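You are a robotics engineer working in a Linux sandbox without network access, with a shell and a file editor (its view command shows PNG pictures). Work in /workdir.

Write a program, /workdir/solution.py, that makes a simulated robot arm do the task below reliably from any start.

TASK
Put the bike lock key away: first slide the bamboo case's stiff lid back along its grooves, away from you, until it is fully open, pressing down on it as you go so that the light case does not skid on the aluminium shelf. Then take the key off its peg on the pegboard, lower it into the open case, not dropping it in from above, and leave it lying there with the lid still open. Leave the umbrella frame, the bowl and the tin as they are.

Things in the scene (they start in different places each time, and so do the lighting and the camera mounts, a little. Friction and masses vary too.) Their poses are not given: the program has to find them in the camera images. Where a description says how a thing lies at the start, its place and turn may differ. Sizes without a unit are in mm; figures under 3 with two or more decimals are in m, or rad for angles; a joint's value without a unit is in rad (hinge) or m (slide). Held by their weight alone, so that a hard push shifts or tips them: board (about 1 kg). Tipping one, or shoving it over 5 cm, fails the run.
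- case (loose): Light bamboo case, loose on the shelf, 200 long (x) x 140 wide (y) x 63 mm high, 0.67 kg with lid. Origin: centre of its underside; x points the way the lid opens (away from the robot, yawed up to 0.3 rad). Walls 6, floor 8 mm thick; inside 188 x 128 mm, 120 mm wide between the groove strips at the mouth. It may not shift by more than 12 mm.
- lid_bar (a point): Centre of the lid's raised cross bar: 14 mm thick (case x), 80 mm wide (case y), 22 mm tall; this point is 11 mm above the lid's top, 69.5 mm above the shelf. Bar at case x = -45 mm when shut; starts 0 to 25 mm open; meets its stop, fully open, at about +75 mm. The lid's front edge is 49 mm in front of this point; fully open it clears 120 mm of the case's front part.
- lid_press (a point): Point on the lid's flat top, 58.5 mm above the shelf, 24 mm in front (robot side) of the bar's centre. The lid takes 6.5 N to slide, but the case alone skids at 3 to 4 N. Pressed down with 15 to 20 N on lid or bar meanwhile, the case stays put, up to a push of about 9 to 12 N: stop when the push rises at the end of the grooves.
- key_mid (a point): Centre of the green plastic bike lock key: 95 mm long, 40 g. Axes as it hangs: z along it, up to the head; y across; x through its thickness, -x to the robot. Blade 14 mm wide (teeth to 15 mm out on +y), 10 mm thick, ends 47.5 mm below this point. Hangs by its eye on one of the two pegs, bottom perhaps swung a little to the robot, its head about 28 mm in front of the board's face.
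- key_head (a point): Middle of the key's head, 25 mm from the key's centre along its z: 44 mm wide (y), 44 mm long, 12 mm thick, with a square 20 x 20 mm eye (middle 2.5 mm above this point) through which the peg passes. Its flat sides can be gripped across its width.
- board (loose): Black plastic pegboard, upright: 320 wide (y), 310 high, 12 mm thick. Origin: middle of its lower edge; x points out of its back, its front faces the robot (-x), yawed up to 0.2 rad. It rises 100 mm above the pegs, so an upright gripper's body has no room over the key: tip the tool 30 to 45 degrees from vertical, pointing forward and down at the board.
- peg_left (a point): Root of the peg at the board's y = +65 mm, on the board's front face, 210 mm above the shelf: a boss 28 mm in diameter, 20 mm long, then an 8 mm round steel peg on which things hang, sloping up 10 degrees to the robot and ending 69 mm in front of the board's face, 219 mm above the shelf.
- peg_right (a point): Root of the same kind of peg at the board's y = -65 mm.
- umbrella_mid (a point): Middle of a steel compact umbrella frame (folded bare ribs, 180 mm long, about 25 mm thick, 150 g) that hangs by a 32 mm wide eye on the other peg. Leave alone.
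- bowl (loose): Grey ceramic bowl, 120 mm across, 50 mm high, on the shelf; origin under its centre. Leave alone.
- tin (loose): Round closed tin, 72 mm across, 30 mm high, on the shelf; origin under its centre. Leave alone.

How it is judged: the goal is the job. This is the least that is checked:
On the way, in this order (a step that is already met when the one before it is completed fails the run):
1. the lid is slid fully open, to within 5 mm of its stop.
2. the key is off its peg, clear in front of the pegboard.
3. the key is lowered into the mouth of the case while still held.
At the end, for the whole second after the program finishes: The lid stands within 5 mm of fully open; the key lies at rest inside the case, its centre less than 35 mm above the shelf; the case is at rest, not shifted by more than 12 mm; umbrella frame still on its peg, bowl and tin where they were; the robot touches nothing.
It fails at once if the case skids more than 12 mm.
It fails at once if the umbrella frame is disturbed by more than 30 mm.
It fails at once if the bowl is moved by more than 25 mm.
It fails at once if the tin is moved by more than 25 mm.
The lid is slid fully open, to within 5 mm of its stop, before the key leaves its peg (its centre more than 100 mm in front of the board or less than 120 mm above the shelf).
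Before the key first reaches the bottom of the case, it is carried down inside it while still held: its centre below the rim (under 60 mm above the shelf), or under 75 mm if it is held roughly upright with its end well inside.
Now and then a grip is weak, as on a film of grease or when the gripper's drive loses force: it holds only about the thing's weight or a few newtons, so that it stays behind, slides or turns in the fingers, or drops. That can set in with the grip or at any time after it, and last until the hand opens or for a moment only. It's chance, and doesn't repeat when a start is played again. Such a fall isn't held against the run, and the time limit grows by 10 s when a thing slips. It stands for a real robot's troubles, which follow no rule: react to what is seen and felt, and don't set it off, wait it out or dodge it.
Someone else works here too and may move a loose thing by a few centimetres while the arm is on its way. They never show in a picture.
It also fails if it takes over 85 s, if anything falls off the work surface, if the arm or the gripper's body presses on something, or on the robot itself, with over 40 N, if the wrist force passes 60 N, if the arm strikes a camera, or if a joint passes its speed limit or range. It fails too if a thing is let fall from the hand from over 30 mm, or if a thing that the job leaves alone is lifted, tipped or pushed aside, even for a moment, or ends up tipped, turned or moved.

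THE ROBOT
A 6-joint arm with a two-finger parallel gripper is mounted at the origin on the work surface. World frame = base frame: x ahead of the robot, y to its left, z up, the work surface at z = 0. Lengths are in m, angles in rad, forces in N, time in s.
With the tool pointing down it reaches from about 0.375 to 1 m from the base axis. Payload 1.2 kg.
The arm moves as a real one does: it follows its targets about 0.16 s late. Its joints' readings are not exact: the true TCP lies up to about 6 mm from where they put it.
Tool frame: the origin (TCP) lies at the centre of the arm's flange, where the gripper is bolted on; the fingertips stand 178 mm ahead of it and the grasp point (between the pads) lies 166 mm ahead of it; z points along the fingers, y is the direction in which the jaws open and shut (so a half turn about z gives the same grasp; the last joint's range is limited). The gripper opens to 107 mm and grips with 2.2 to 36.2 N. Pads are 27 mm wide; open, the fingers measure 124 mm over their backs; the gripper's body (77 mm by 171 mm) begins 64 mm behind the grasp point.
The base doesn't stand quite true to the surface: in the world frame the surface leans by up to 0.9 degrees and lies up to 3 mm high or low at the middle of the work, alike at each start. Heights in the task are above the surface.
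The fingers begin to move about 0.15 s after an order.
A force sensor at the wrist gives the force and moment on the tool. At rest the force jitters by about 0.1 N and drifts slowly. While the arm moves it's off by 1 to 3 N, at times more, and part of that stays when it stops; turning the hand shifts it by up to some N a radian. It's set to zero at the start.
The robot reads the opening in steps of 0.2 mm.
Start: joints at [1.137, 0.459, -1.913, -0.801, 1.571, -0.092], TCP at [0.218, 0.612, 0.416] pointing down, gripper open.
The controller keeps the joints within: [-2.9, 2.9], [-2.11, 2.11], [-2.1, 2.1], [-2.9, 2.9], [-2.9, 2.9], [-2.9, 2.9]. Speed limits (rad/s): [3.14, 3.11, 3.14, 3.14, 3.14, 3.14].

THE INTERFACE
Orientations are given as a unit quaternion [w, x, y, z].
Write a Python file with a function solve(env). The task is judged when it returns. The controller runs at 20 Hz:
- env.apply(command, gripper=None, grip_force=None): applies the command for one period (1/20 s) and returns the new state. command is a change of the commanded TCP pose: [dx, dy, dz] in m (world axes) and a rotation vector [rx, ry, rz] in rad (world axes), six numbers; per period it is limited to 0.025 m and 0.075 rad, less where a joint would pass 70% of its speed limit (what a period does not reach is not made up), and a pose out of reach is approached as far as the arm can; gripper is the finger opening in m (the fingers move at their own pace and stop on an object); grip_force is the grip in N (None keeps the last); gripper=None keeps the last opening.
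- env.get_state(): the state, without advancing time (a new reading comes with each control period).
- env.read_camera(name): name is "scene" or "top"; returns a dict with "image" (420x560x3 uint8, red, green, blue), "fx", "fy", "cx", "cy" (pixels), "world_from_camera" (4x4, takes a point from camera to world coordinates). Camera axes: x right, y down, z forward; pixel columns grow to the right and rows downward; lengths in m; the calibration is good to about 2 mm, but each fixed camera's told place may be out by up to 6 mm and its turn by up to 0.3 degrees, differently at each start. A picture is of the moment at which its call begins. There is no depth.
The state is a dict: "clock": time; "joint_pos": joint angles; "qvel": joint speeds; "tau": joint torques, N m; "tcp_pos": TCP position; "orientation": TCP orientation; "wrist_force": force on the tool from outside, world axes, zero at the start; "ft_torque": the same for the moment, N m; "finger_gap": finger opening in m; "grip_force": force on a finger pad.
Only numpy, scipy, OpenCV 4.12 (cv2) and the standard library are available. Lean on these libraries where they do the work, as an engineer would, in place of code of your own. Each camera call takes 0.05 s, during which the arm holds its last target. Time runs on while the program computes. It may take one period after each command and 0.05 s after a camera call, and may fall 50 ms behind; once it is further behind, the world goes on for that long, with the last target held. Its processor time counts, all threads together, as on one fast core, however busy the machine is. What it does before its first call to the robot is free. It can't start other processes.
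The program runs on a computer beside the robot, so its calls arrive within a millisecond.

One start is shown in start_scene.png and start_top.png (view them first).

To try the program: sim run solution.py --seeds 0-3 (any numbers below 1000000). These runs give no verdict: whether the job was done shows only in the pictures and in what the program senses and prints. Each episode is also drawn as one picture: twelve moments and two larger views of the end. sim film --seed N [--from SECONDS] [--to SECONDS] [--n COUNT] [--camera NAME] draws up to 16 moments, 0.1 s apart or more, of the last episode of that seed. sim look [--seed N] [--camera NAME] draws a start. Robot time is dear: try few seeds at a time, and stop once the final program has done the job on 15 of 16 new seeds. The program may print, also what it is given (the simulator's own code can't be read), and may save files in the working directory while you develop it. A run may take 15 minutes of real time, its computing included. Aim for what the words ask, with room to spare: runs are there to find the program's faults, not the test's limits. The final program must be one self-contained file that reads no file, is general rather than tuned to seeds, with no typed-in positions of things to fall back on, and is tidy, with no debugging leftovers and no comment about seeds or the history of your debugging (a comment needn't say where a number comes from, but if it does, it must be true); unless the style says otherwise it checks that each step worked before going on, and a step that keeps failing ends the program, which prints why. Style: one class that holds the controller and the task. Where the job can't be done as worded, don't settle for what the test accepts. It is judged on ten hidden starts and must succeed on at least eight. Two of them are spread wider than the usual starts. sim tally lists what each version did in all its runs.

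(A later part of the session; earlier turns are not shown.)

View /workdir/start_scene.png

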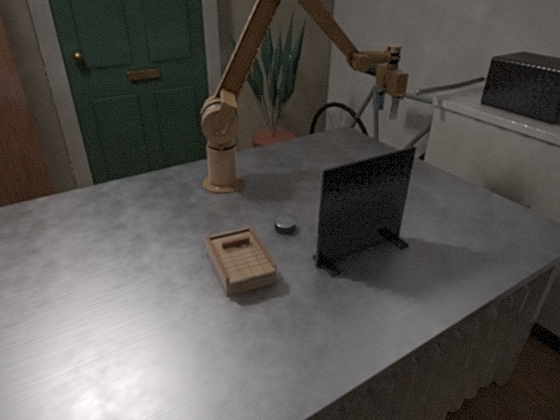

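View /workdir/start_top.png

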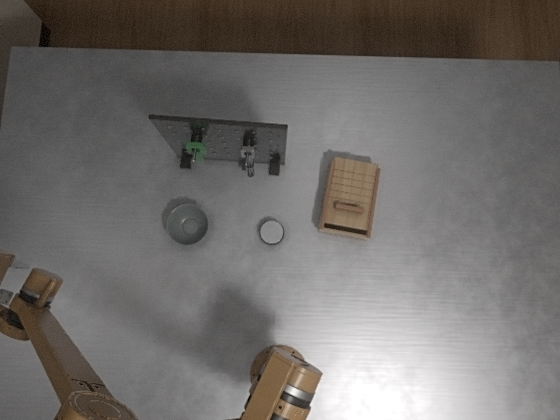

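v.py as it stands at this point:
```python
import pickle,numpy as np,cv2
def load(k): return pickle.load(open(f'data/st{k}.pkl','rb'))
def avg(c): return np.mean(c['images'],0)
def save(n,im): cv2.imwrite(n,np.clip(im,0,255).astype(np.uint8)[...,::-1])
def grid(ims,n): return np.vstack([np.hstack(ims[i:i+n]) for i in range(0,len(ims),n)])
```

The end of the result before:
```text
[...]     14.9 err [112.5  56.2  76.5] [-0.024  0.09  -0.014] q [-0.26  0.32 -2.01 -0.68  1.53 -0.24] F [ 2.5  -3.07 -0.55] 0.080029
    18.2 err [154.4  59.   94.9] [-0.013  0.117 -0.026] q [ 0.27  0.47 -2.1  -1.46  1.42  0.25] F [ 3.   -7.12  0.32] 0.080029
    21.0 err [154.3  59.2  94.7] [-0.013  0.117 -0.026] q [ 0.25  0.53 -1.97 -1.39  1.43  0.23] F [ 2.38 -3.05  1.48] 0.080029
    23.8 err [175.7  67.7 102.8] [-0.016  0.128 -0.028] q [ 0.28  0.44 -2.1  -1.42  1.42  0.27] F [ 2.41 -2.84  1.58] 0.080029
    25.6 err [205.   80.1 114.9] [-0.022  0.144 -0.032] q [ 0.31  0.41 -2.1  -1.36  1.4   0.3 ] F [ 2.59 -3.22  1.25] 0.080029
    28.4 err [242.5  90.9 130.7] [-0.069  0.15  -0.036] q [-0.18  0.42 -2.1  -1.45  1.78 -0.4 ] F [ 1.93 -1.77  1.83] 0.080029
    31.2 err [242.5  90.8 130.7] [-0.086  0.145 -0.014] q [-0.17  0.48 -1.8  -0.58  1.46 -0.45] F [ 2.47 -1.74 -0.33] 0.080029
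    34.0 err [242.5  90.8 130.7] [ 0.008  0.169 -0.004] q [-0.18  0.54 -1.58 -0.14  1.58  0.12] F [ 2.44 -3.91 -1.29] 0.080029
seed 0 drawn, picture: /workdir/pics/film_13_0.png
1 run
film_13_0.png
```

```bash
cd /workdir; cat > kin.py <<'E'
import pickle,numpy as np
from scipy.spatial.transform import Rotation as R
from scipy.optimize import least_squares
log,pics=pickle.load(open('data/kin.pkl','rb'))
q=np.array([s['joint_pos'] for s in log]);p=np.array([s['tcp_pos'] for s in log]);Q=R.from_quat([s['orientation'] for s in log],scalar_first=True)
import itertools
best=[]
for s2,s3,s4,s5,s6 in itertools.product([1,-1],repeat=5):
  for ax5 in 'xz':
   for ax6 in 'xyz':
    Rm=R.from_euler('z',q[:,0])*R.from_euler('y',s2*q[:,1]+s3*q[:,2]+s4*q[:,3])*R.from_euler(ax5,s5*q[:,4])*R.from_euler(ax6,s6*q[:,5])
    E=Rm.inv()*Q; e=(E*E.mean().inv()).magnitude().mean()
    best.append((e,s2,s3,s4,s5,s6,ax5,ax6,E.mean().as_matrix().round(3)))
best.sort(key=lambda b:b[0]);print(best[:2])
_,s2,s3,s4,s5,s6,ax5,ax6,_=best[0]
R1=R.from_euler('z',q[:,0]);R2=R1*R.from_euler('y',s2*q[:,1]);R3=R2*R.from_euler('y',s3*q[:,2]);R4=R3*R.from_euler('y',s4*q[:,3]);R5=R4*R.from_euler(ax5,s5*q[:,4])
A=np.concatenate([r.as_matrix() for r in (R1,R2,R3,R4,R5)],2).reshape(-1,15)
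x,*_=np.linalg.lstsq(A,p.ravel(),rcond=1e-6);print(x.reshape(-1,3).round(4),np.abs(A@x-p.ravel()).max())
import matplotlib
E
python3 kin.py; python3 -c "
from v import *
log,pics=pickle.load(open('data/kin.pkl','rb'))
save('z.png',grid([pics[i][j]['image']*1.3 for j in (1,2) for i in (1,2,6)]+[pics[i][j]['image']*1.3 for j in (1,2) for i in (4,7,10)],3))"
```

View /workdir/z.png

```text
[(np.float64(3.589400242730053e-16), 1, -1, 1, 1, -1, 'z', 'y', array([[ 0., -1.,  0.],
       [ 0.,  0., -1.],
       [ 1.,  0.,  0.]])), (np.float64(0.11600870991620997), 1, -1, 1, 1, 1, 'x', 'x', array([[ 0.008, -0.034,  0.999],
       [ 1.   , -0.023, -0.009],
       [ 0.023,  0.999,  0.034]]))]
[[ 0.      0.015   0.2636]
 [-0.      0.015   0.5184]
 [ 0.      0.015   0.3791]
 [ 0.      0.015   0.0769]
 [ 0.     -0.0402  0.0769]] 1.4432899320127035e-15
Traceback (most recent call last):
  File "/workdir/kin.py", line 19, in <module>
    import matplotlib
ModuleNotFoundError: No module named 'matplotlib'
```

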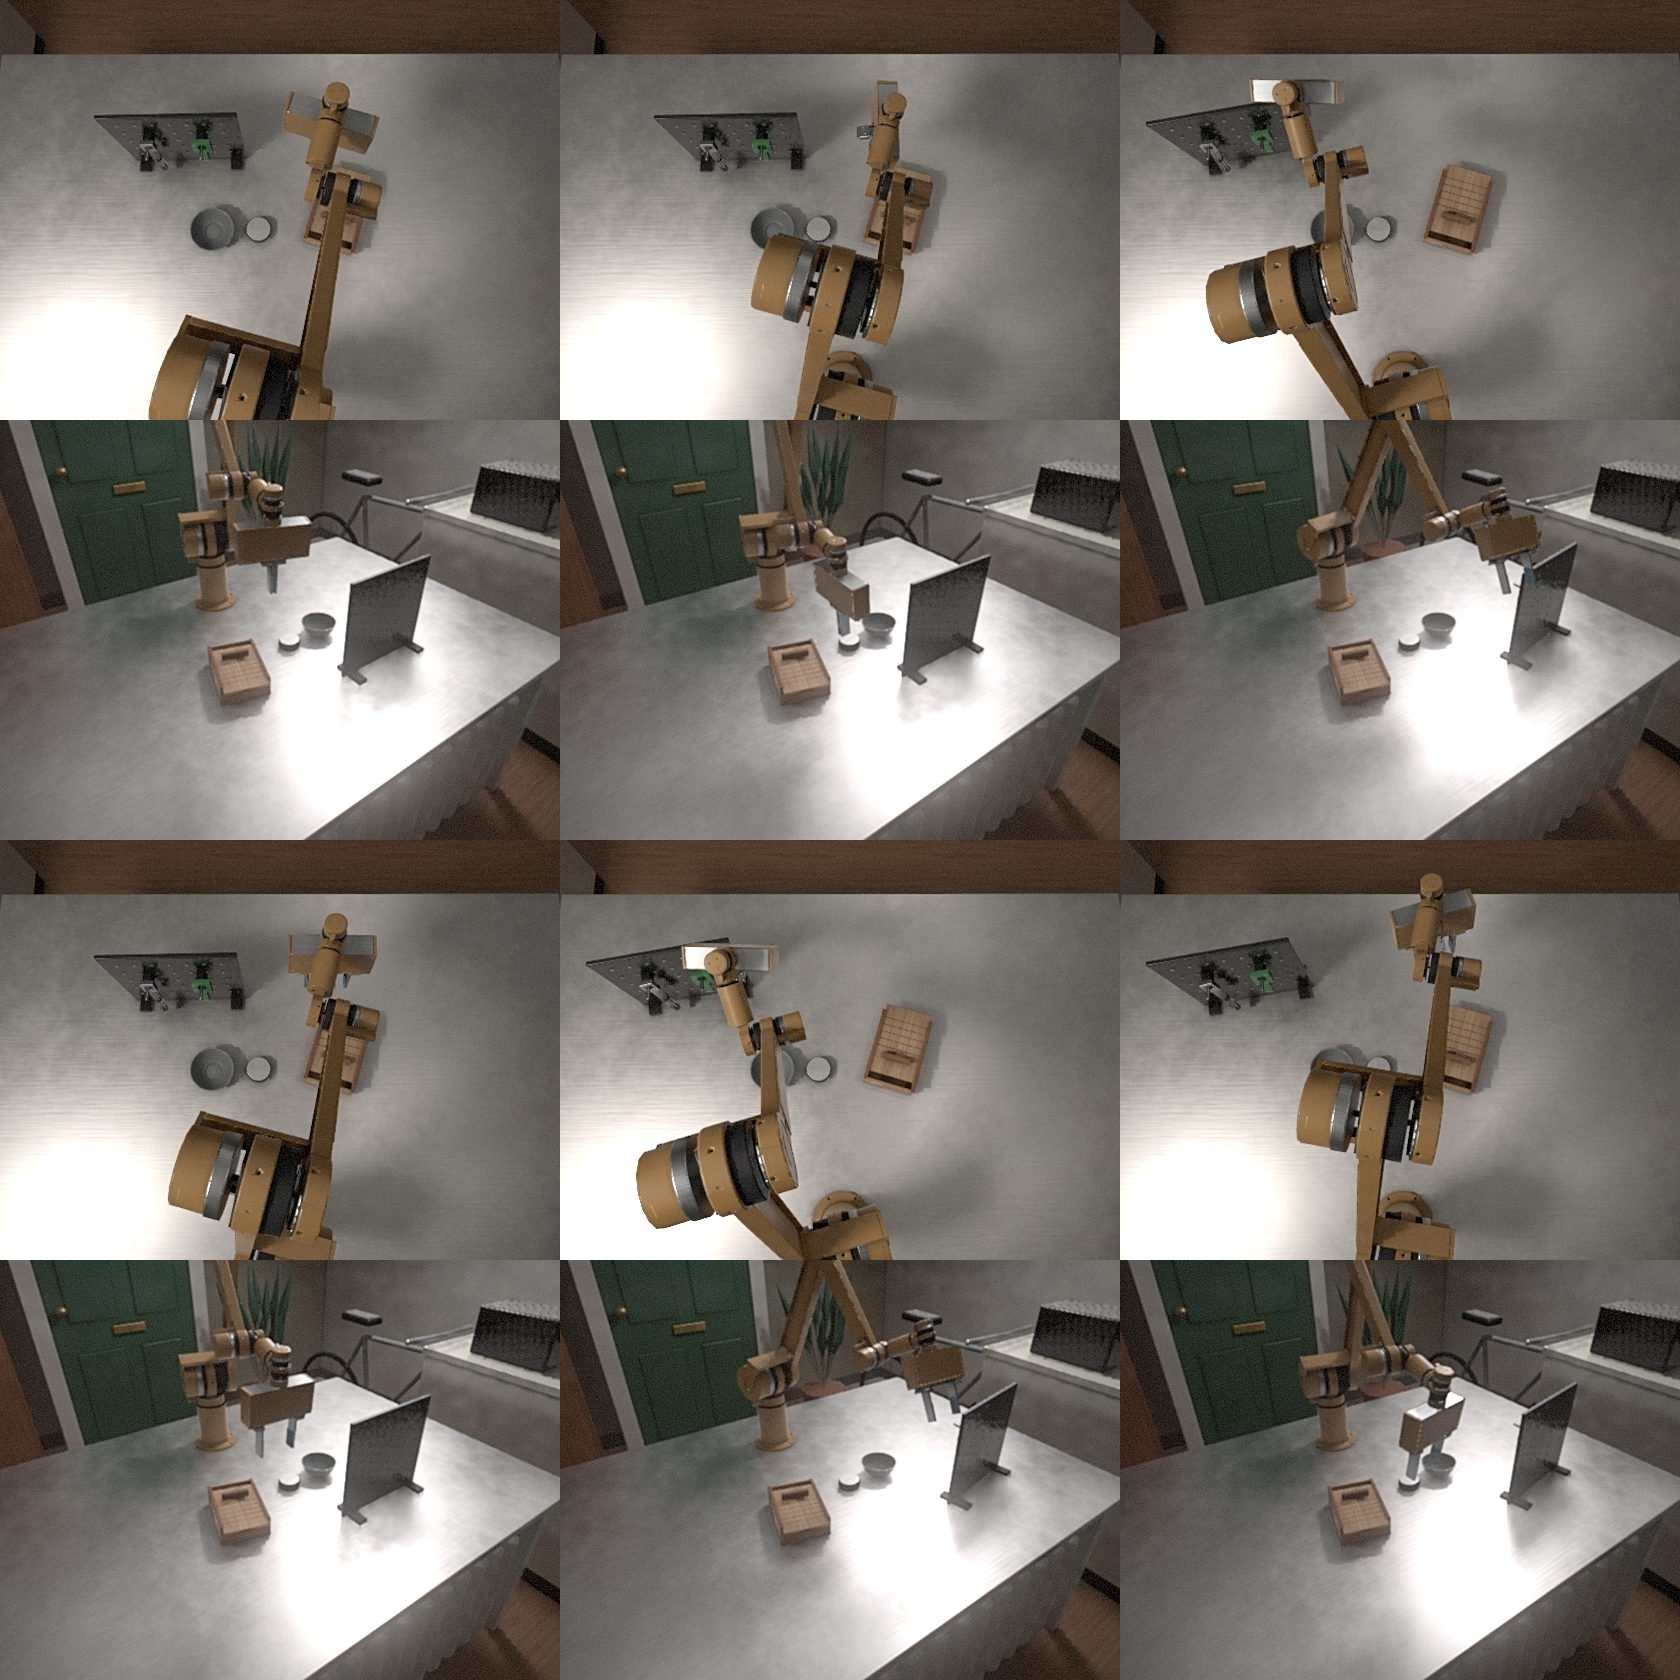

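```bash
cd /workdir; cat > probe3.py <<'E'
import numpy as np, pickle
from scipy.spatial.transform import Rotation as R
E=R.from_matrix([[0,-1,0],[0,0,-1],[1,0,0]])
def fk(q):
    R1=R.from_euler('z',q[0]);R2=R1*R.from_euler('y',q[1]);R3=R2*R.from_euler('y',-q[2]);R4=R3*R.from_euler('y',q[3]);R5=R4*R.from_euler('z',q[4])
    p=R1.apply([0,.06,.2636])+R2.apply([0,0,.5184])+R3.apply([0,0,.3791])+R4.apply([0,0,.1538])+R5.apply([0,-.0402,0])
    return p,R5*R.from_euler('y',-q[5])*E
def ik(p,Q):
    zt=Q.apply([0,0,1.]);c=p-.0402*zt
    q1=np.arctan2(c[1],c[0])-np.arcsin(.06/np.hypot(*c[:2]))
    M=(R.from_euler('z',-q1)*Q*E.inv())
    a,q5,m6=M.as_euler('YZY')
    a,q5,m6=a+np.pi,-q5,m6+np.pi
    c=R.from_euler('z',-q1).apply(c); r,h=c[0]-.1538*np.sin(a),c[2]-.2636-.1538*np.cos(a)
    b=np.arccos((r*r+h*h-.5184**2-.3791**2)/(2*.5184*.3791))
    q2=np.arctan2(r,h)-np.arctan2(.3791*np.sin(b),.5184+.3791*np.cos(b))
    return (np.array([q1,q2,-b,a-q2-b,q5,-m6])+np.pi)%(2*np.pi)-np.pi
def pose(gp,yaw,tilt,spin=0):
    q=R.from_euler('z',yaw)*R.from_euler('y',-tilt)*R.from_euler('y',np.pi)*R.from_euler('z',spin)
    return np.array(gp)-q.apply([0,0,.166]),q
def solve(env):
    log=[];pics=[]
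    s=env.get_state(); q0=s['joint_pos']
    P,Q=fk(q0)
    def to(p,q,g=None):
        nonlocal P,Q
        d=np.r_[p-P,(q*Q.inv()).as_rotvec()];P,Q=p,q
        assert np.linalg.norm(d[:3])<.025 and np.linalg.norm(d[3:])<.075,d
        s=env.apply(d,g); log.append(dict(s,cmd=P.copy(),cq=Q.as_quat())); return s
    def rep():
        for i in range(14): s=to(P,Q)
        e=s['tcp_pos']-P
        print(np.round(s['clock'],1),'err',np.round(e*1e3,1),np.round((R.from_quat(s['orientation'],scalar_first=True)*Q.inv()).as_rotvec(),3),'q',np.round(s['joint_pos'],2),'F',np.round(s['wrist_force'],2),s['finger_gap'])
        pics.append((s,env.read_camera('top'),env.read_camera('scene')))
        pickle.dump((log,pics),open('/workdir/data/kin2.pkl','wb'))
        assert np.linalg.norm(e)<.005
    def go(p,q,T,g=None):
        p0,q0=P.copy(),Q; rv=(q*q0.inv()).as_rotvec(); n=int(T*20)
        for i in range(1,n+1):
            u=i/n;u=u*u*(3-2*u)
            to(p0+(p-p0)*u,R.from_rotvec(rv*u)*q0,g)
        rep()
    q1=ik(*pose([.25,.40,.22],1.0,0.3)); print(q1)
    for i in range(1,101):
        u=i/100;u=u*u*(3-2*u); to(*fk(q0+(q1-q0)*u))
    rep()
    go(*pose([.43,-.15,.16],0,0),3,0)
    go(*pose([.43,-.15,.12],0,0,1.57),2)
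    go(*pose([.55,-.15,.12],0,0,1.57),4)
    go(*pose([.55,-.15,.10],0,0,1.57),2)
    go(*pose([.48,.15,.21],0,.6),3,.08)
    go(*pose([.53,.15,.21],0,.6),2)
    go(*pose([.46,-.15,.17],0,-.2),3,.044)
if __name__=='__main__':
    q0=np.array([1.137, 0.459, -1.913, -0.801, 1.571, -0.092]);print(fk(q0)[0],fk(q0)[1].as_quat())
    q1=ik(*pose([.25,.40,.22],1.0,0.3)); print(q1,fk(q1)[0],pose([.25,.40,.22],1.0,0.3)[0])
    for u in np.linspace(0,1,11):
        p,Q=fk(q0+(q1-q0)*u);print(p.round(2),(p+Q.apply([0,0,.178])).round(2))
    for a in [([.43,-.15,.16],0,0),([.43,-.15,.12],0,0,1.57),([.55,-.15,.10],0,0,1.57),([.48,.15,.21],0,.6),([.46,-.15,.17],0,-.2)]: print(ik(*pose(*a)).round(2))
E
python3 probe3.py; python3 -c "
from v import *
np.set_printoptions(precision=2,suppress=True,linewidth=150)
log,pics=pickle.load(open('data/kin.pkl','rb'))
for s in log[140:260:3]: print(round(s['clock'],2),s['tcp_pos']*1e3,s['wrist_force'],s['ft_torque'])"
```

```text
[0.21760696 0.61253465 0.41584479] [ 8.17061822e-01  5.76550049e-01 -1.39070345e-04 -3.74276130e-05]
[ 0.86741404  0.53787021 -1.74159029  2.13540822 -1.60987341 -0.12672886] [0.22349474 0.3587205  0.37858586] [0.22349474 0.3587205  0.37858586]
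[0.22 0.61 0.42] [0.22 0.61 0.24]
[0.24 0.59 0.38] [0.27 0.52 0.21]
[0.26 0.56 0.35] [0.31 0.45 0.23]
[0.27 0.53 0.33] [0.36 0.39 0.26]
[0.28 0.5  0.31] [0.4  0.37 0.29]
[0.28 0.47 0.31] [0.43 0.38 0.31]
[0.27 0.44 0.31] [0.45 0.4  0.3 ]
[0.27 0.42 0.31] [0.44 0.42 0.27]
[0.25 0.39 0.32] [0.4  0.42 0.23]
[0.24 0.37 0.34] [0.33 0.42 0.2 ]
[0.22 0.36 0.38] [0.25 0.4  0.21]
[-0.47  0.74 -1.66  2.31 -1.57 -0.47]
[-0.47  0.8  -1.68  2.23 -1.57  1.1 ]
[-0.37  0.98 -1.29  2.44 -1.57  1.2 ]
[ 0.24  0.48 -1.84  1.81 -1.44  0.2 ]
[-0.41  0.86 -1.46  2.58 -1.49 -0.4 ]
7.25 [582.4  -94.49 372.65] [-0.24 -6.53 -1.32] [-0.31 -0.01 -0.06]
7.4 [582.47 -94.12 372.73] [-0.13 -6.87 -0.22] [-0.32  0.01 -0.05]
7.55 [582.44 -93.88 372.7 ] [ 0.03 -6.72 -0.37] [-0.3  -0.01 -0.06]
7.7 [582.43 -93.78 372.68] [ 0.03 -6.78 -0.53] [-0.3   0.   -0.06]
7.95 [582.42 -93.76 372.66] [ 0.28 -6.58 -0.63] [-0.3   0.   -0.06]
8.1 [582.42 -93.72 372.66] [ 0.42 -6.32 -0.39] [-0.3  -0.02 -0.06]
8.25 [582.98 -93.68 372.59] [-0.11 -7.12 -0.17] [-0.31  0.02 -0.06]
8.4 [584.63 -93.73 372.57] [-0.41 -6.98 -0.05] [-0.3   0.02 -0.07]
8.55 [586.85 -93.75 372.55] [-0.28 -6.72 -0.67] [-0.31  0.01 -0.05]
8.7 [589.66 -93.76 372.55] [-0.3  -7.07 -0.26] [-0.29  0.   -0.06]
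8.85 [593.02 -93.76 372.55] [-0.71 -6.35 -0.97] [-0.31 -0.01 -0.06]
9.0 [596.88 -93.76 372.55] [-0.51 -7.29  0.09] [-0.3   0.02 -0.07]
9.15 [601.17 -93.77 372.55] [ 0.11 -6.65 -0.22] [-0.3  -0.   -0.04]
9.3 [605.83 -93.77 372.55] [-0.26 -7.03 -0.76] [-0.31  0.   -0.06]
9.45 [610.81 -93.77 372.55] [-0.29 -6.63 -0.05] [-0.31  0.01 -0.06]
9.6 [616.04 -93.77 372.55] [ 0.56 -7.31  0.63] [-0.31  0.02 -0.05]
9.75 [621.46 -93.77 372.54] [-0.41 -7.25 -0.47] [-0.32  0.   -0.06]
9.9 [627.   -93.77 372.54] [-0.96 -6.28 -0.67] [-0.31  0.   -0.06]
10.05 [632.61 -93.77 372.54] [-0.44 -5.79 -0.82] [-0.29  0.01 -0.06]
10.2 [638.21 -93.77 372.54] [-0.61 -6.32 -0.96] [-0.31  0.02 -0.06]
10.35 [643.75 -93.77 372.54] [-0.3  -7.46 -0.87] [-0.31  0.01 -0.06]
10.5 [649.15 -93.77 372.54] [-0.09 -6.8   0.24] [-0.29  0.01 -0.06]
10.65 [654.37 -93.77 372.54] [ 0.3  -7.23  0.18] [-0.32 -0.   -0.06]
10.8 [659.33 -93.77 372.54] [-0.94 -7.48 -0.3 ] [-0.31  0.   -0.06]
10.95 [663.97 -93.77 372.54] [ 0.37 -7.05 -0.72] [-0.29  0.   -0.05]
11.1 [668.23 -93.77 372.54] [-0.31 -7.56 -0.81] [-0.32  0.02 -0.07]
11.25 [672.05 -93.77 372.54] [-0.36 -6.55 -0.4 ] [-0.31  0.01 -0.06]
11.4 [675.36 -93.76 372.54] [-0.3  -6.96 -0.51] [-0.3  -0.02 -0.06]
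11.55 [678.1  -93.76 372.54] [-0.1  -6.41 -0.47] [-0.29  0.   -0.07]
11.7 [680.2  -93.76 372.54] [-0.32 -7.03 -0.46] [-0.3   0.   -0.07]
11.85 [681.6  -93.77 372.54] [-0.3  -7.01 -0.32] [-0.3  -0.02 -0.06]
12.0 [682.25 -93.76 372.54] [ 0.12 -6.76 -0.62] [-0.3  -0.01 -0.05]
12.15 [682.38 -93.76 372.58] [ 0.13 -6.73 -0.63] [-0.31 -0.01 -0.06]
12.3 [682.4  -93.77 372.59] [-0.16 -6.55 -0.79] [-0.31 -0.01 -0.06]
12.45 [682.42 -93.77 372.58] [-0.13 -6.76 -0.51] [-0.3   0.   -0.04]
12.6 [682.42 -93.76 372.56] [ 0.32 -6.73 -0.51] [-0.31 -0.01 -0.05]
12.85 [682.38 -93.75 372.45] [-0.38 -6.77 -0.39] [-0.31 -0.01 -0.06]
13.0 [679.41 -93.26 373.65] [ 0.52 -7.61 -0.42] [-0.29 -0.03 -0.06]
13.15 [671.92 -93.08 379.04] [ 1.78 -7.19 -0.81] [-0.28 -0.04 -0.06]
13.3 [660.88 -93.09 387.06] [ 2.76 -6.36 -1.75] [-0.29 -0.06 -0.06]
```

```bash
cd /workdir; sed -i 's/pose(\[.25,.40,.22\],1.0,0.3)/pose([.14,.45,.22],1.2,0.3)/' probe3.py; sim run probe3.py --seeds 0;  python3 -c "
from v import *
log,pics=pickle.load(open('data/kin2.pkl','rb'))
save('z.png',grid([pics[i][j]['image']*1.3 for j in (1,2) for i in (0,1,2)]+[pics[i][j]['image']*1.3 for j in (1,2) for i in (4,6,7)],3))"
```

View /workdir/z.png

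```text
seed 0: ran (31.7 s)
  peaks (forces smoothed over 0.04 s; joint_speed as a share of its limit): {'wrist_N': 3.48, 'joint_speed': 0.37}
  printed:
    [ 1.13275151  0.53700786 -1.74230727  2.13371211 -1.59065595 -0.06425339]
    5.7 err [0.8 1.7 0.1] [-0.006 -0.013 -0.024] q [ 1.13  0.54 -1.74  2.14 -1.57 -0.04] F [-1.73 -6.35 -1.15] 0.106769
    9.5 err [0.8 1.8 0.1] [-0.021  0.001 -0.018] q [-0.46  0.74 -1.66  2.3  -1.55 -0.44] F [-4.5  -3.95 -0.29] 0.000382
    12.3 err [0.8 1.7 0.1] [ 0.001  0.021 -0.019] q [-0.46  0.81 -1.68  2.25 -1.56  1.13] F [-1.09  0.25 -0.45] 0.000382
    17.1 err [0.8 1.7 0.1] [ 0.001  0.021 -0.019] q [-0.37  0.96 -1.28  2.49 -1.56  1.22] F [-1.07  0.45 -0.22] 0.000382
    19.9 err [0.8 1.7 0.1] [ 0.001  0.021 -0.019] q [-0.37  0.99 -1.29  2.46 -1.56  1.22] F [-1.46  0.35 -0.31] 0.000382
    23.7 err [0.9 1.7 0.1] [-0.007  0.001 -0.027] q [ 0.24  0.48 -1.83  1.81 -1.41  0.22] F [-3.53 -3.86 -1.77] 0.080029
    26.5 err [0.8 1.7 0.1] [-0.007  0.002 -0.027] q [ 0.22  0.55 -1.7   1.87 -1.43  0.2 ] F [-6.88 -3.37 -1.7 ] 0.080029
    30.3 err [0.8 1.8 0.1] [-0.024  0.001 -0.014] q [-0.4   0.86 -1.46  2.57 -1.47 -0.38] F [-4.07 -3.54  0.56] 0.043930000000000004
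seed 0 drawn, picture: /workdir/pics/film_14_0.png
1 run
```

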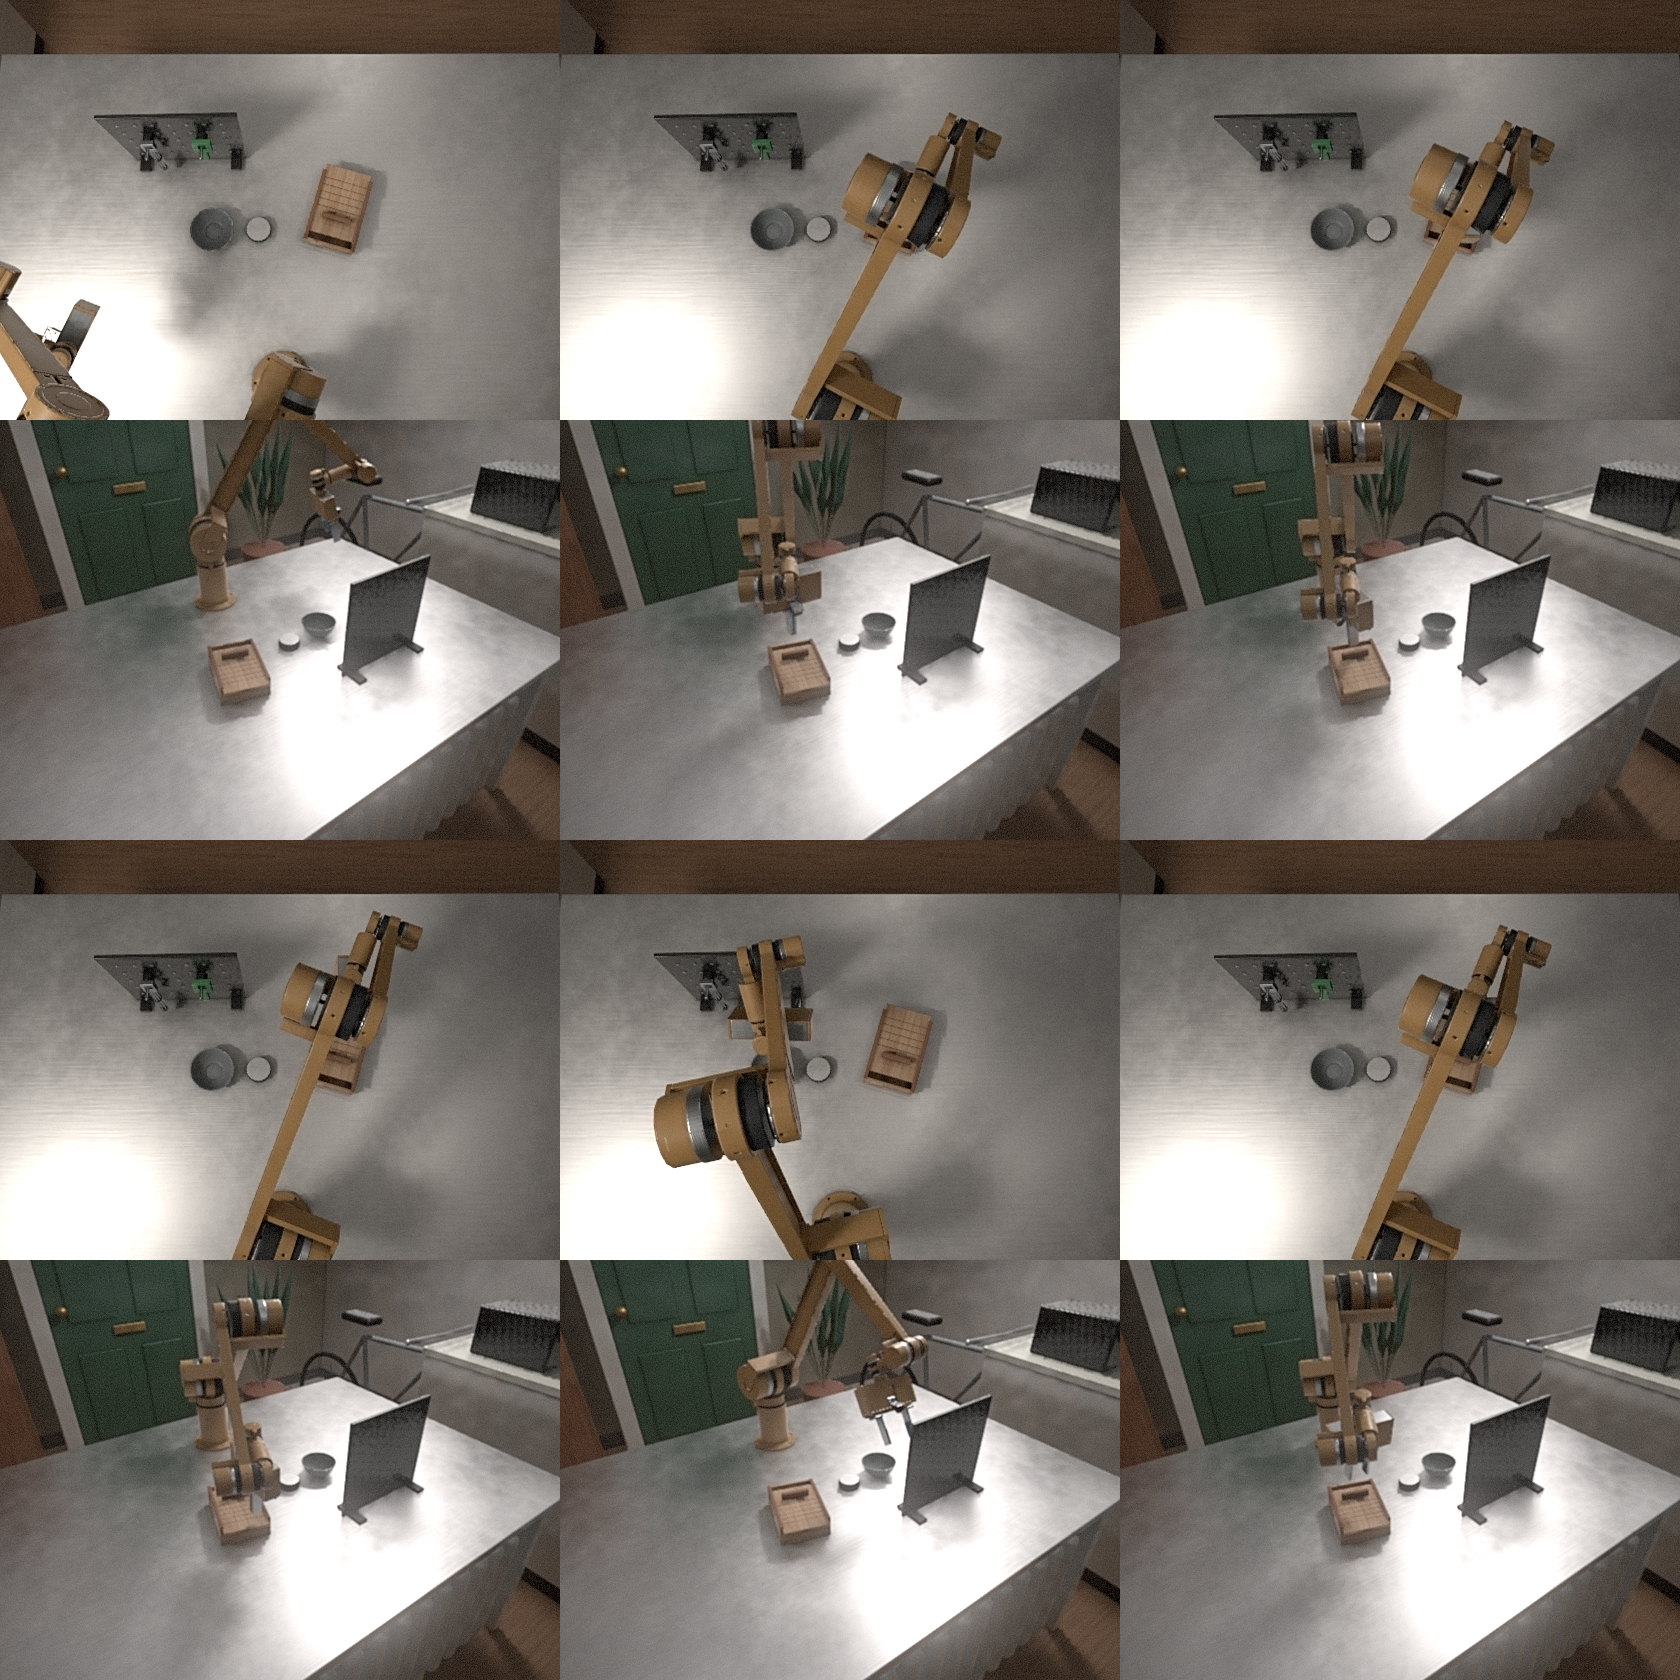

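```bash
cd /workdir; python3 -c "
from v import *
from scipy.spatial.transform import Rotation as R
np.set_printoptions(precision=2,suppress=True,linewidth=170)
log,pics=pickle.load(open('data/kin2.pkl','rb'))
for s in log[42:66:1]: print(round(s['clock'],2),s['joint_pos'],s['qvel'])
for s in log[235:520:3]: print(round(s['clock'],2),(s['tcp_pos']*1e3).round(1),s['wrist_force'],s['ft_torque']/.178,round(s['finger_gap']*1e3,1),s['tau'])"
```

```text
2.15 [ 1.14  0.48 -1.85  0.23  0.45 -0.08] [-0.    0.02  0.05  0.84 -0.91  0.  ]
2.2 [ 1.14  0.49 -1.85  0.28  0.41 -0.08] [-0.    0.02  0.05  0.84 -0.92  0.  ]
2.25 [ 1.14  0.49 -1.85  0.32  0.36 -0.08] [-0.    0.02  0.05  0.85 -0.92  0.  ]
2.3 [ 1.14  0.49 -1.85  0.36  0.32 -0.08] [-0.    0.02  0.05  0.85 -0.93 -0.  ]
2.35 [ 1.14  0.49 -1.84  0.4   0.27 -0.08] [-0.    0.02  0.04  0.85 -0.93  0.  ]
2.4 [ 1.14  0.49 -1.84  0.44  0.22 -0.08] [-0.    0.02  0.04  0.84 -0.94 -0.02]
2.45 [ 1.14  0.49 -1.84  0.49  0.18 -0.09] [-0.    0.01  0.03  0.8  -0.94 -0.06]
2.5 [ 1.14  0.49 -1.84  0.52  0.13 -0.09] [ 0.    0.01  0.03  0.81 -0.91  0.  ]
2.55 [ 1.14  0.49 -1.83  0.57  0.09 -0.08] [ 0.    0.06  0.16  1.12 -0.82  0.24]
2.6 [ 1.14  0.5  -1.83  0.62  0.05 -0.07] [-0.    0.06  0.12  0.9  -0.85  0.11]
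2.65 [ 1.14  0.5  -1.82  0.67  0.   -0.07] [-0.    0.04  0.07  0.88 -0.88  0.07]
2.7 [ 1.14  0.5  -1.82  0.71 -0.04 -0.07] [ 0.    0.04  0.06  0.89 -0.9   0.05]
2.75 [ 1.14  0.5  -1.82  0.76 -0.09 -0.06] [ 0.    0.03  0.06  0.89 -0.92  0.04]
2.8 [ 1.14  0.5  -1.81  0.8  -0.13 -0.06] [-0.    0.03  0.06  0.89 -0.93  0.03]
2.85 [ 1.14  0.51 -1.81  0.85 -0.18 -0.06] [-0.    0.03  0.05  0.88 -0.93  0.02]
2.9 [ 1.14  0.51 -1.81  0.89 -0.23 -0.06] [ 0.    0.02  0.05  0.87 -0.93  0.02]
2.95 [ 1.14  0.51 -1.81  0.93 -0.27 -0.06] [-0.    0.02  0.05  0.87 -0.93  0.01]
3.0 [ 1.14  0.51 -1.8   0.98 -0.32 -0.06] [ 0.    0.02  0.05  0.86 -0.93  0.01]
3.05 [ 1.14  0.51 -1.8   1.02 -0.37 -0.06] [-0.    0.02  0.05  0.86 -0.92  0.01]
3.1 [ 1.14  0.51 -1.8   1.06 -0.41 -0.06] [-0.    0.02  0.05  0.86 -0.92  0.01]
3.15 [ 1.14  0.51 -1.8   1.11 -0.46 -0.06] [-0.    0.02  0.05  0.84 -0.91  0.01]
3.2 [ 1.14  0.51 -1.79  1.15 -0.5  -0.06] [ 0.    0.02  0.05  0.84 -0.9   0.01]
3.25 [ 1.14  0.51 -1.79  1.19 -0.55 -0.05] [ 0.    0.02  0.05  0.83 -0.89  0.01]
3.3 [ 1.14  0.52 -1.79  1.23 -0.59 -0.05] [-0.    0.02  0.05  0.82 -0.88  0.01]
12.0 [ 430.9 -148.3  286.1] [-0.9   0.08 -0.22] [0.1  0.1  0.07] 0.4 [ -0.93 -22.04   2.95   1.7   -0.06   0.1 ]
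12.15 [ 430.9 -148.3  286.1] [-0.83  0.08 -0.27] [0.06 0.06 0.02] 0.4 [ -0.93 -22.01   2.95   1.7   -0.07   0.08]
12.3 [ 430.8 -148.3  286.1] [-1.09  0.25 -0.45] [ 0.07  0.15 -0.01] 0.4 [ -0.93 -21.99   2.94   1.71  -0.06   0.1 ]
12.55 [ 430.8 -148.3  286.1] [-0.95  0.11 -0.07] [0.13 0.08 0.  ] 0.4 [ -0.56 -21.43   3.43   1.78  -0.09   0.1 ]
12.7 [ 431.1 -148.4  285.9] [-1.06 -0.06 -0.3 ] [0.14 0.2  0.05] 0.4 [  1.41 -21.47   4.63   2.22  -0.07   0.1 ]
12.85 [ 432.7 -148.6  286. ] [-1.5   0.12  0.01] [0.12 0.18 0.08] 0.4 [  1.44 -21.52   4.55   2.19  -0.09   0.11]
13.0 [ 435.1 -148.5  286. ] [-1.02 -0.39 -0.09] [0.03 0.13 0.  ] 0.4 [  1.3  -21.6    4.57   2.18  -0.06   0.09]
13.15 [ 438.3 -148.3  286.1] [-0.74 -0.19 -0.27] [ 0.11  0.21 -0.  ] 0.4 [  1.29 -21.72   4.61   2.19  -0.07   0.1 ]
13.3 [ 442.1 -148.3  286.1] [-0.88 -0.28 -0.84] [-0.    0.23  0.02] 0.4 [  1.3  -21.86   4.66   2.2   -0.08   0.09]
13.45 [ 446.6 -148.3  286.1] [-1.75  0.97  0.72] [0.12 0.32 0.02] 0.4 [  1.28 -22.04   4.7    2.18  -0.08   0.1 ]
13.6 [ 451.5 -148.3  286.1] [-1.39  0.14 -0.71] [0.03 0.15 0.  ] 0.4 [  1.26 -22.22   4.75   2.18  -0.06   0.06]
13.75 [ 457.  -148.3  286.1] [-1.41  0.44  0.06] [ 0.09  0.11 -0.06] 0.4 [  1.26 -22.43   4.83   2.17  -0.09   0.09]
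13.9 [ 462.9 -148.3  286.1] [-2.08 -0.2   0.15] [0.19 0.21 0.01] 0.4 [  1.25 -22.64   4.9    2.19  -0.07   0.1 ]
14.05 [ 469.  -148.3  286.1] [-1.76  0.75 -0.11] [0.02 0.14 0.02] 0.4 [  1.25 -22.89   4.97   2.18  -0.08   0.09]
14.2 [ 475.5 -148.3  286.1] [-1.34  0.36 -0.14] [0.07 0.23 0.06] 0.4 [  1.2  -23.12   5.03   2.19  -0.08   0.12]
14.35 [ 482.1 -148.3  286.1] [-1.04  0.18 -0.21] [0.05 0.14 0.03] 0.4 [  1.22 -23.4    5.13   2.18  -0.07   0.09]
14.5 [ 488.8 -148.3  286.1] [-1.08  0.85  0.42] [0.1  0.26 0.03] 0.4 [  1.2  -23.66   5.2    2.2   -0.07   0.09]
14.65 [ 495.5 -148.3  286.1] [-1.52 -0.18 -0.12] [ 0.11  0.17 -0.  ] 0.4 [  1.2  -23.93   5.26   2.19  -0.08   0.1 ]
14.8 [ 502.2 -148.3  286.1] [-1.39 -0.05  0.34] [ 0.06  0.07 -0.01] 0.4 [  1.18 -24.21   5.33   2.19  -0.07   0.09]
14.95 [ 508.8 -148.3  286.1] [-1.73 -0.09 -0.41] [0.14 0.1  0.07] 0.4 [  1.2  -24.49   5.4    2.19  -0.08   0.09]
15.1 [ 515.1 -148.3  286.1] [-1.49  1.01  0.53] [ 0.09  0.16 -0.05] 0.4 [  1.2  -24.75   5.46   2.18  -0.08   0.09]
15.25 [ 521.2 -148.3  286.1] [-1.02  0.56 -0.2 ] [0.02 0.09 0.06] 0.4 [  1.17 -25.02   5.53   2.19  -0.07   0.11]
15.4 [ 526.9 -148.3  286.1] [-1.28 -0.08  0.21] [0.   0.25 0.08] 0.4 [  1.17 -25.26   5.58   2.18  -0.08   0.08]
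15.55 [ 532.2 -148.3  286.1] [-1.45 -0.77 -0.69] [0.08 0.23 0.05] 0.4 [  1.16 -25.5    5.64   2.18  -0.07   0.07]
15.7 [ 536.9 -148.3  286.1] [-1.1   0.32  0.14] [ 0.05  0.15 -0.03] 0.4 [  1.18 -25.73   5.68   2.19  -0.07   0.09]
15.85 [ 541.1 -148.3  286.1] [-1.35  0.29 -0.11] [ 0.02  0.27 -0.03] 0.4 [  1.14 -25.94   5.7    2.18  -0.08   0.09]
16.0 [ 544.6 -148.3  286.1] [-1.28  0.26  0.31] [0.09 0.16 0.04] 0.4 [  1.16 -26.14   5.73   2.19  -0.06   0.11]
16.15 [ 547.4 -148.3  286.1] [-1.07  0.11 -0.57] [0.04 0.14 0.01] 0.4 [  1.13 -26.31   5.78   2.18  -0.08   0.1 ]
16.3 [ 549.4 -148.3  286.1] [-1.14 -0.29 -0.32] [0.06 0.18 0.05] 0.4 [  1.13 -26.42   5.77   2.19  -0.09   0.1 ]
16.45 [ 550.5 -148.3  286.1] [-1.56  0.04 -0.31] [0.01 0.17 0.04] 0.4 [  1.11 -26.51   5.77   2.18  -0.07   0.09]
16.6 [ 550.8 -148.3  286.1] [-1.19  0.09 -0.03] [0.14 0.19 0.04] 0.4 [  1.2  -26.2    5.9    2.19  -0.05   0.1 ]
16.75 [ 550.8 -148.3  286.1] [-1.43  0.51 -0.26] [ 0.12  0.17 -0.03] 0.4 [  1.22 -26.07   5.9    2.17  -0.07   0.08]
16.9 [ 550.8 -148.3  286.1] [-1.05  0.44 -0.22] [0.08 0.13 0.03] 0.4 [  1.22 -26.12   5.92   2.18  -0.08   0.08]
17.05 [ 550.8 -148.3  286.1] [-1.17  0.07 -0.29] [0.09 0.24 0.01] 0.4 [  1.2  -26.11   5.92   2.17  -0.07   0.09]
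17.3 [ 550.8 -148.3  286.1] [-1.4   0.01 -0.28] [0.1  0.17 0.06] 0.4 [  1.22 -26.04   5.92   2.16  -0.07   0.09]
17.45 [ 550.8 -148.3  285.9] [-1.42  0.06 -0.22] [0.04 0.16 0.02] 0.4 [  1.21 -25.84   5.76   1.93  -0.08   0.09]
17.6 [ 550.9 -148.3  285.3] [-1.48  0.03 -1.05] [ 0.02  0.19 -0.01] 0.4 [  1.2  -25.85   5.3    1.69  -0.09   0.09]
17.75 [ 551.  -148.3  284. ] [-1.63  0.32 -0.39] [ 0.16  0.25 -0.05] 0.4 [  1.21 -25.93   4.46   1.68  -0.07   0.08]
17.9 [ 551.  -148.3  282.4] [-1.17  0.73 -0.36] [0.15 0.11 0.05] 0.4 [  1.21 -25.98   4.41   1.7   -0.08   0.11]
18.05 [ 550.9 -148.3  280.4] [-1.13  0.15  0.26] [ 0.14  0.14 -0.05] 0.4 [  1.21 -26.04   4.4    1.71  -0.09   0.1 ]
18.2 [ 550.9 -148.3  278.2] [-1.6  -0.4  -0.75] [ 0.05  0.22 -0.01] 0.4 [  1.22 -26.11   4.4    1.7   -0.09   0.09]
18.35 [ 550.8 -148.3  276. ] [-1.03 -0.17  0.01] [-0.03  0.17  0.03] 0.4 [  1.21 -26.18   4.36   1.69  -0.09   0.1 ]
18.5 [ 550.8 -148.3  273.8] [-1.45 -0.23  0.01] [0.12 0.22 0.08] 0.4 [  1.21 -26.27   4.35   1.68  -0.08   0.08]
18.65 [ 550.8 -148.3  271.7] [-1.45  0.58 -0.74] [ 0.11  0.19 -0.  ] 0.4 [  1.2  -26.34   4.34   1.7   -0.09   0.09]
18.8 [ 550.8 -148.3  269.8] [-1.35  0.66 -0.28] [0.11 0.17 0.04] 0.4 [  1.2  -26.4    4.33   1.7   -0.07   0.1 ]
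18.95 [ 550.8 -148.3  268.2] [-0.89  0.22 -0.46] [0.01 0.21 0.09] 0.4 [  1.2  -26.47   4.31   1.7   -0.08   0.1 ]
19.1 [ 550.8 -148.3  267. ] [-0.92 -0.04 -0.07] [0.05 0.12 0.04] 0.4 [  1.21 -26.53   4.28   1.69  -0.06   0.1 ]
19.25 [ 550.8 -148.3  266.3] [-1.38  0.38 -0.07] [0.16 0.22 0.1 ] 0.4 [  1.2  -26.6    4.29   1.72  -0.07   0.09]
19.4 [ 550.8 -148.3  266.1] [-1.46 -0.07 -0.31] [ 0.09  0.24 -0.01] 0.4 [  1.21 -26.4    4.29   1.7   -0.05   0.07]
19.55 [ 550.8 -148.3  266.1] [-1.33  0.13 -0.51] [ 0.09  0.23 -0.  ] 0.4 [  1.19 -26.38   4.28   1.68  -0.05   0.11]
19.7 [ 550.8 -148.3  266.1] [-1.09  0.28 -0.65] [ 0.13  0.19 -0.05] 0.4 [  1.2  -26.37   4.28   1.7   -0.04   0.08]
19.85 [ 550.8 -148.3  266.1] [-1.3   0.27 -0.27] [ 0.03  0.2  -0.02] 0.4 [  1.2  -26.36   4.25   1.69  -0.05   0.1 ]
20.1 [ 550.8 -148.3  266.1] [-1.24 -0.02 -0.1 ] [ 0.12  0.18 -0.05] 0.4 [  1.49 -27.71   4.05   1.69  -0.01  -0.01]
20.25 [ 549.9 -146.8  265.3] [-1.38 -0.09 -0.47] [ 0.01  0.16 -0.  ] 13.4 [  2.19 -35.19   3.85   1.69   0.1   -0.1 ]
20.4 [ 547.1 -141.7  266.9] [-1.37  0.07  0.19] [0.09 0.28 0.03] 43.9 [  2.2  -33.79   3.76   1.64   0.11  -0.11]
20.55 [ 542.4 -132.8  270. ] [-1.66 -0.49 -0.6 ] [0.04 0.23 0.04] 74.1 [  2.1  -32.71   3.75   1.63   0.11  -0.1 ]
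20.7 [ 535.9 -120.7  273.5] [-0.68 -0.16 -1.65] [0.26 0.34 0.02] 79.8 [  2.02 -32.12   3.82   1.61   0.12  -0.1 ]
20.85 [ 527.8 -105.9  277.6] [-1.62 -0.79  0.75] [ 0.3   0.58 -0.01] 80.0 [  2.   -31.41   3.86   1.57   0.13  -0.09]
21.0 [518.5 -88.7 282.3] [-3.36 -1.02 -0.67] [ 0.36  0.72 -0.05] 80.0 [  1.94 -30.45   3.88   1.55   0.14  -0.09]
21.15 [508.1 -69.5 287.5] [-1.52  0.08 -0.08] [ 0.32  0.95 -0.07] 80.0 [  1.88 -29.41   3.93   1.51   0.15  -0.11]
21.3 [496.8 -48.9 293.2] [-3.25  1.01 -1.5 ] [ 0.39  1.31 -0.09] 80.0 [  1.79 -28.3    4.     1.47   0.15  -0.1 ]
21.45 [485.  -27.2 299.1] [-3.27 -1.73 -0.71] [ 0.37  1.56 -0.1 ] 80.0 [  1.7  -27.17   4.09   1.4    0.17  -0.09]
21.6 [472.8  -4.9 305.2] [-2.85 -0.26 -0.86] [ 0.33  1.67 -0.17] 80.0 [  1.59 -26.     4.15   1.36   0.17  -0.09]
21.75 [460.5  17.5 311.3] [-3.29  0.46 -1.2 ] [ 0.36  1.86 -0.18] 80.0 [  1.43 -24.85   4.27   1.29   0.19  -0.09]
21.9 [448.4  39.6 317.3] [-4.05 -1.65 -0.34] [ 0.34  2.05 -0.26] 80.0 [  1.25 -23.8    4.36   1.23   0.18  -0.1 ]
22.05 [436.7  60.9 323. ] [-3.89 -2.53 -1.26] [ 0.19  2.3  -0.28] 80.0 [  1.05 -22.82   4.45   1.17   0.18  -0.1 ]
22.2 [425.7  81.  328.5] [-3.91 -2.17 -2.88] [ 0.12  2.52 -0.33] 80.0 [  0.85 -21.96   4.56   1.12   0.2   -0.09]
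22.35 [415.5  99.5 333.5] [-4.22 -1.22 -2.44] [-0.06  2.55 -0.35] 80.0 [  0.61 -21.24   4.66   1.04   0.2   -0.09]
22.5 [406.5 115.8 337.9] [-4.33 -3.22 -1.01] [-0.15  2.74 -0.43] 80.0 [  0.39 -20.66   4.74   1.02   0.21  -0.11]
22.65 [399.  129.6 341.6] [-4.87 -3.37 -1.22] [-0.27  2.71 -0.51] 80.0 [  0.12 -19.97   4.79   0.95   0.21  -0.08]
22.8 [393.3 140.2 344.2] [-3.84 -3.13 -2.63] [-0.3   2.81 -0.42] 80.0 [ -0.06 -20.05   4.86   0.94   0.21  -0.08]
22.95 [389.4 147.5 346. ] [-4.41 -2.92 -1.96] [-0.41  2.82 -0.49] 80.0 [ -0.28 -19.74   4.88   0.9    0.22  -0.09]
23.1 [387.6 150.8 346.9] [-3.77 -3.21 -1.84] [-0.49  2.86 -0.56] 80.0 [ -0.   -19.83   4.87   0.9    0.21  -0.08]
23.25 [387.3 151.4 346.9] [-3.48 -3.58 -2.07] [-0.35  2.92 -0.55] 80.0 [  0.97 -20.98   4.83   0.89   0.18  -0.09]
23.4 [387.2 151.5 346.9] [-3.45 -3.61 -2.  ] [-0.39  2.94 -0.5 ] 80.0 [  1.11 -21.14   4.83   0.91   0.19  -0.09]
23.55 [387.2 151.6 347. ] [-3.36 -3.55 -1.87] [-0.39  2.91 -0.58] 80.0 [  1.08 -20.95   4.84   0.9    0.19  -0.08]
23.7 [387.1 151.7 347.1] [-3.53 -3.86 -1.77] [-0.49  2.96 -0.64] 80.0 [  1.06 -20.99   4.82   0.9    0.2   -0.1 ]
23.95 [387.1 151.7 347.1] [-3.28 -3.82 -2.17] [-0.48  3.   -0.63] 80.0 [  0.76 -19.97   5.54   1.01   0.16  -0.11]
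24.1 [387.7 151.9 347.4] [-3.36 -3.63 -2.19] [-0.45  2.89 -0.52] 80.0 [ -1.24 -14.95   6.52   1.4    0.03  -0.1 ]
24.25 [390.1 152.  347.5] [-2.71 -3.57 -1.71] [-0.48  2.85 -0.54] 80.0 [ -1.26 -15.6    6.46   1.36   0.03  -0.07]
24.4 [393.7 151.9 347.2] [-3.63 -3.82 -2.12] [-0.55  2.98 -0.58] 80.0 [ -1.1  -16.32   6.49   1.36   0.02  -0.09]
24.55 [398.1 151.8 347.1] [-3.18 -3.69 -1.87] [-0.39  2.93 -0.55] 80.0 [ -1.1  -16.45   6.48   1.37   0.    -0.1 ]
24.7 [403.2 151.7 347.1] [-4.11 -3.68 -2.29] [-0.47  2.98 -0.7 ] 80.0 [ -1.07 -16.69   6.49   1.38   0.    -0.09]
24.85 [408.6 151.7 347.1] [-3.14 -3.95 -2.48] [-0.45  2.92 -0.51] 80.0 [ -1.06 -17.02   6.51   1.36   0.01  -0.11]
25.0 [414.2 151.7 347.1] [-3.9  -4.25 -2.3 ] [-0.55  2.89 -0.52] 80.0 [ -1.05 -17.35   6.53   1.38   0.01  -0.1 ]
25.15 [419.6 151.7 347.1] [-3.69 -4.28 -2.1 ] [-0.41  2.94 -0.56] 80.0 [ -1.02 -17.68   6.51   1.38   0.    -0.09]
25.3 [424.8 151.7 347.1] [-3.55 -4.13 -1.75] [-0.37  3.   -0.53] 80.0 [ -1.02 -18.04   6.53   1.37   0.01  -0.07]
25.45 [429.3 151.7 347.1] [-3.48 -3.7  -2.21] [-0.44  2.9  -0.51] 80.0 [ -0.98 -18.34   6.53   1.36  -0.    -0.08]
25.6 [432.8 151.7 347.1] [-5.15 -4.45 -2.71] [-0.69  5.07 -0.04] 80.0 [ -1.18 -18.8    7.36   0.85   0.1    0.02]
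25.75 [434.9 151.7 347. ] [-7.25 -3.64 -1.01] [-0.42  5.76  0.27] 80.0 [ -1.74 -19.07   8.21   0.53   0.21   0.02]
25.9 [436.5 151.8 347. ] [-6.81 -3.36 -2.1 ] [-0.24  5.8   0.39] 80.0 [ -1.72 -18.99   8.09   0.56   0.22   0.03]
26.05 [436.9 151.8 347.1] [-6.68 -3.47 -1.73] [-0.24  5.74  0.42] 80.0 [ -1.88 -18.64   8.22   0.55   0.24   0.04]
26.2 [437.  151.8 347.1] [-6.96 -3.58 -1.98] [-0.13  5.73  0.53] 80.0 [ -1.94 -18.55   8.23   0.5    0.3    0.05]
26.35 [437.  151.7 347.1] [-6.69 -3.37 -1.72] [-0.    5.73  0.59] 80.0 [ -2.   -18.49   8.24   0.44   0.34   0.07]
26.5 [437.  151.7 347.1] [-6.88 -3.37 -1.7 ] [-0.11  5.75  0.5 ] 80.0 [ -1.95 -18.59   8.25   0.37   0.38   0.08]
```

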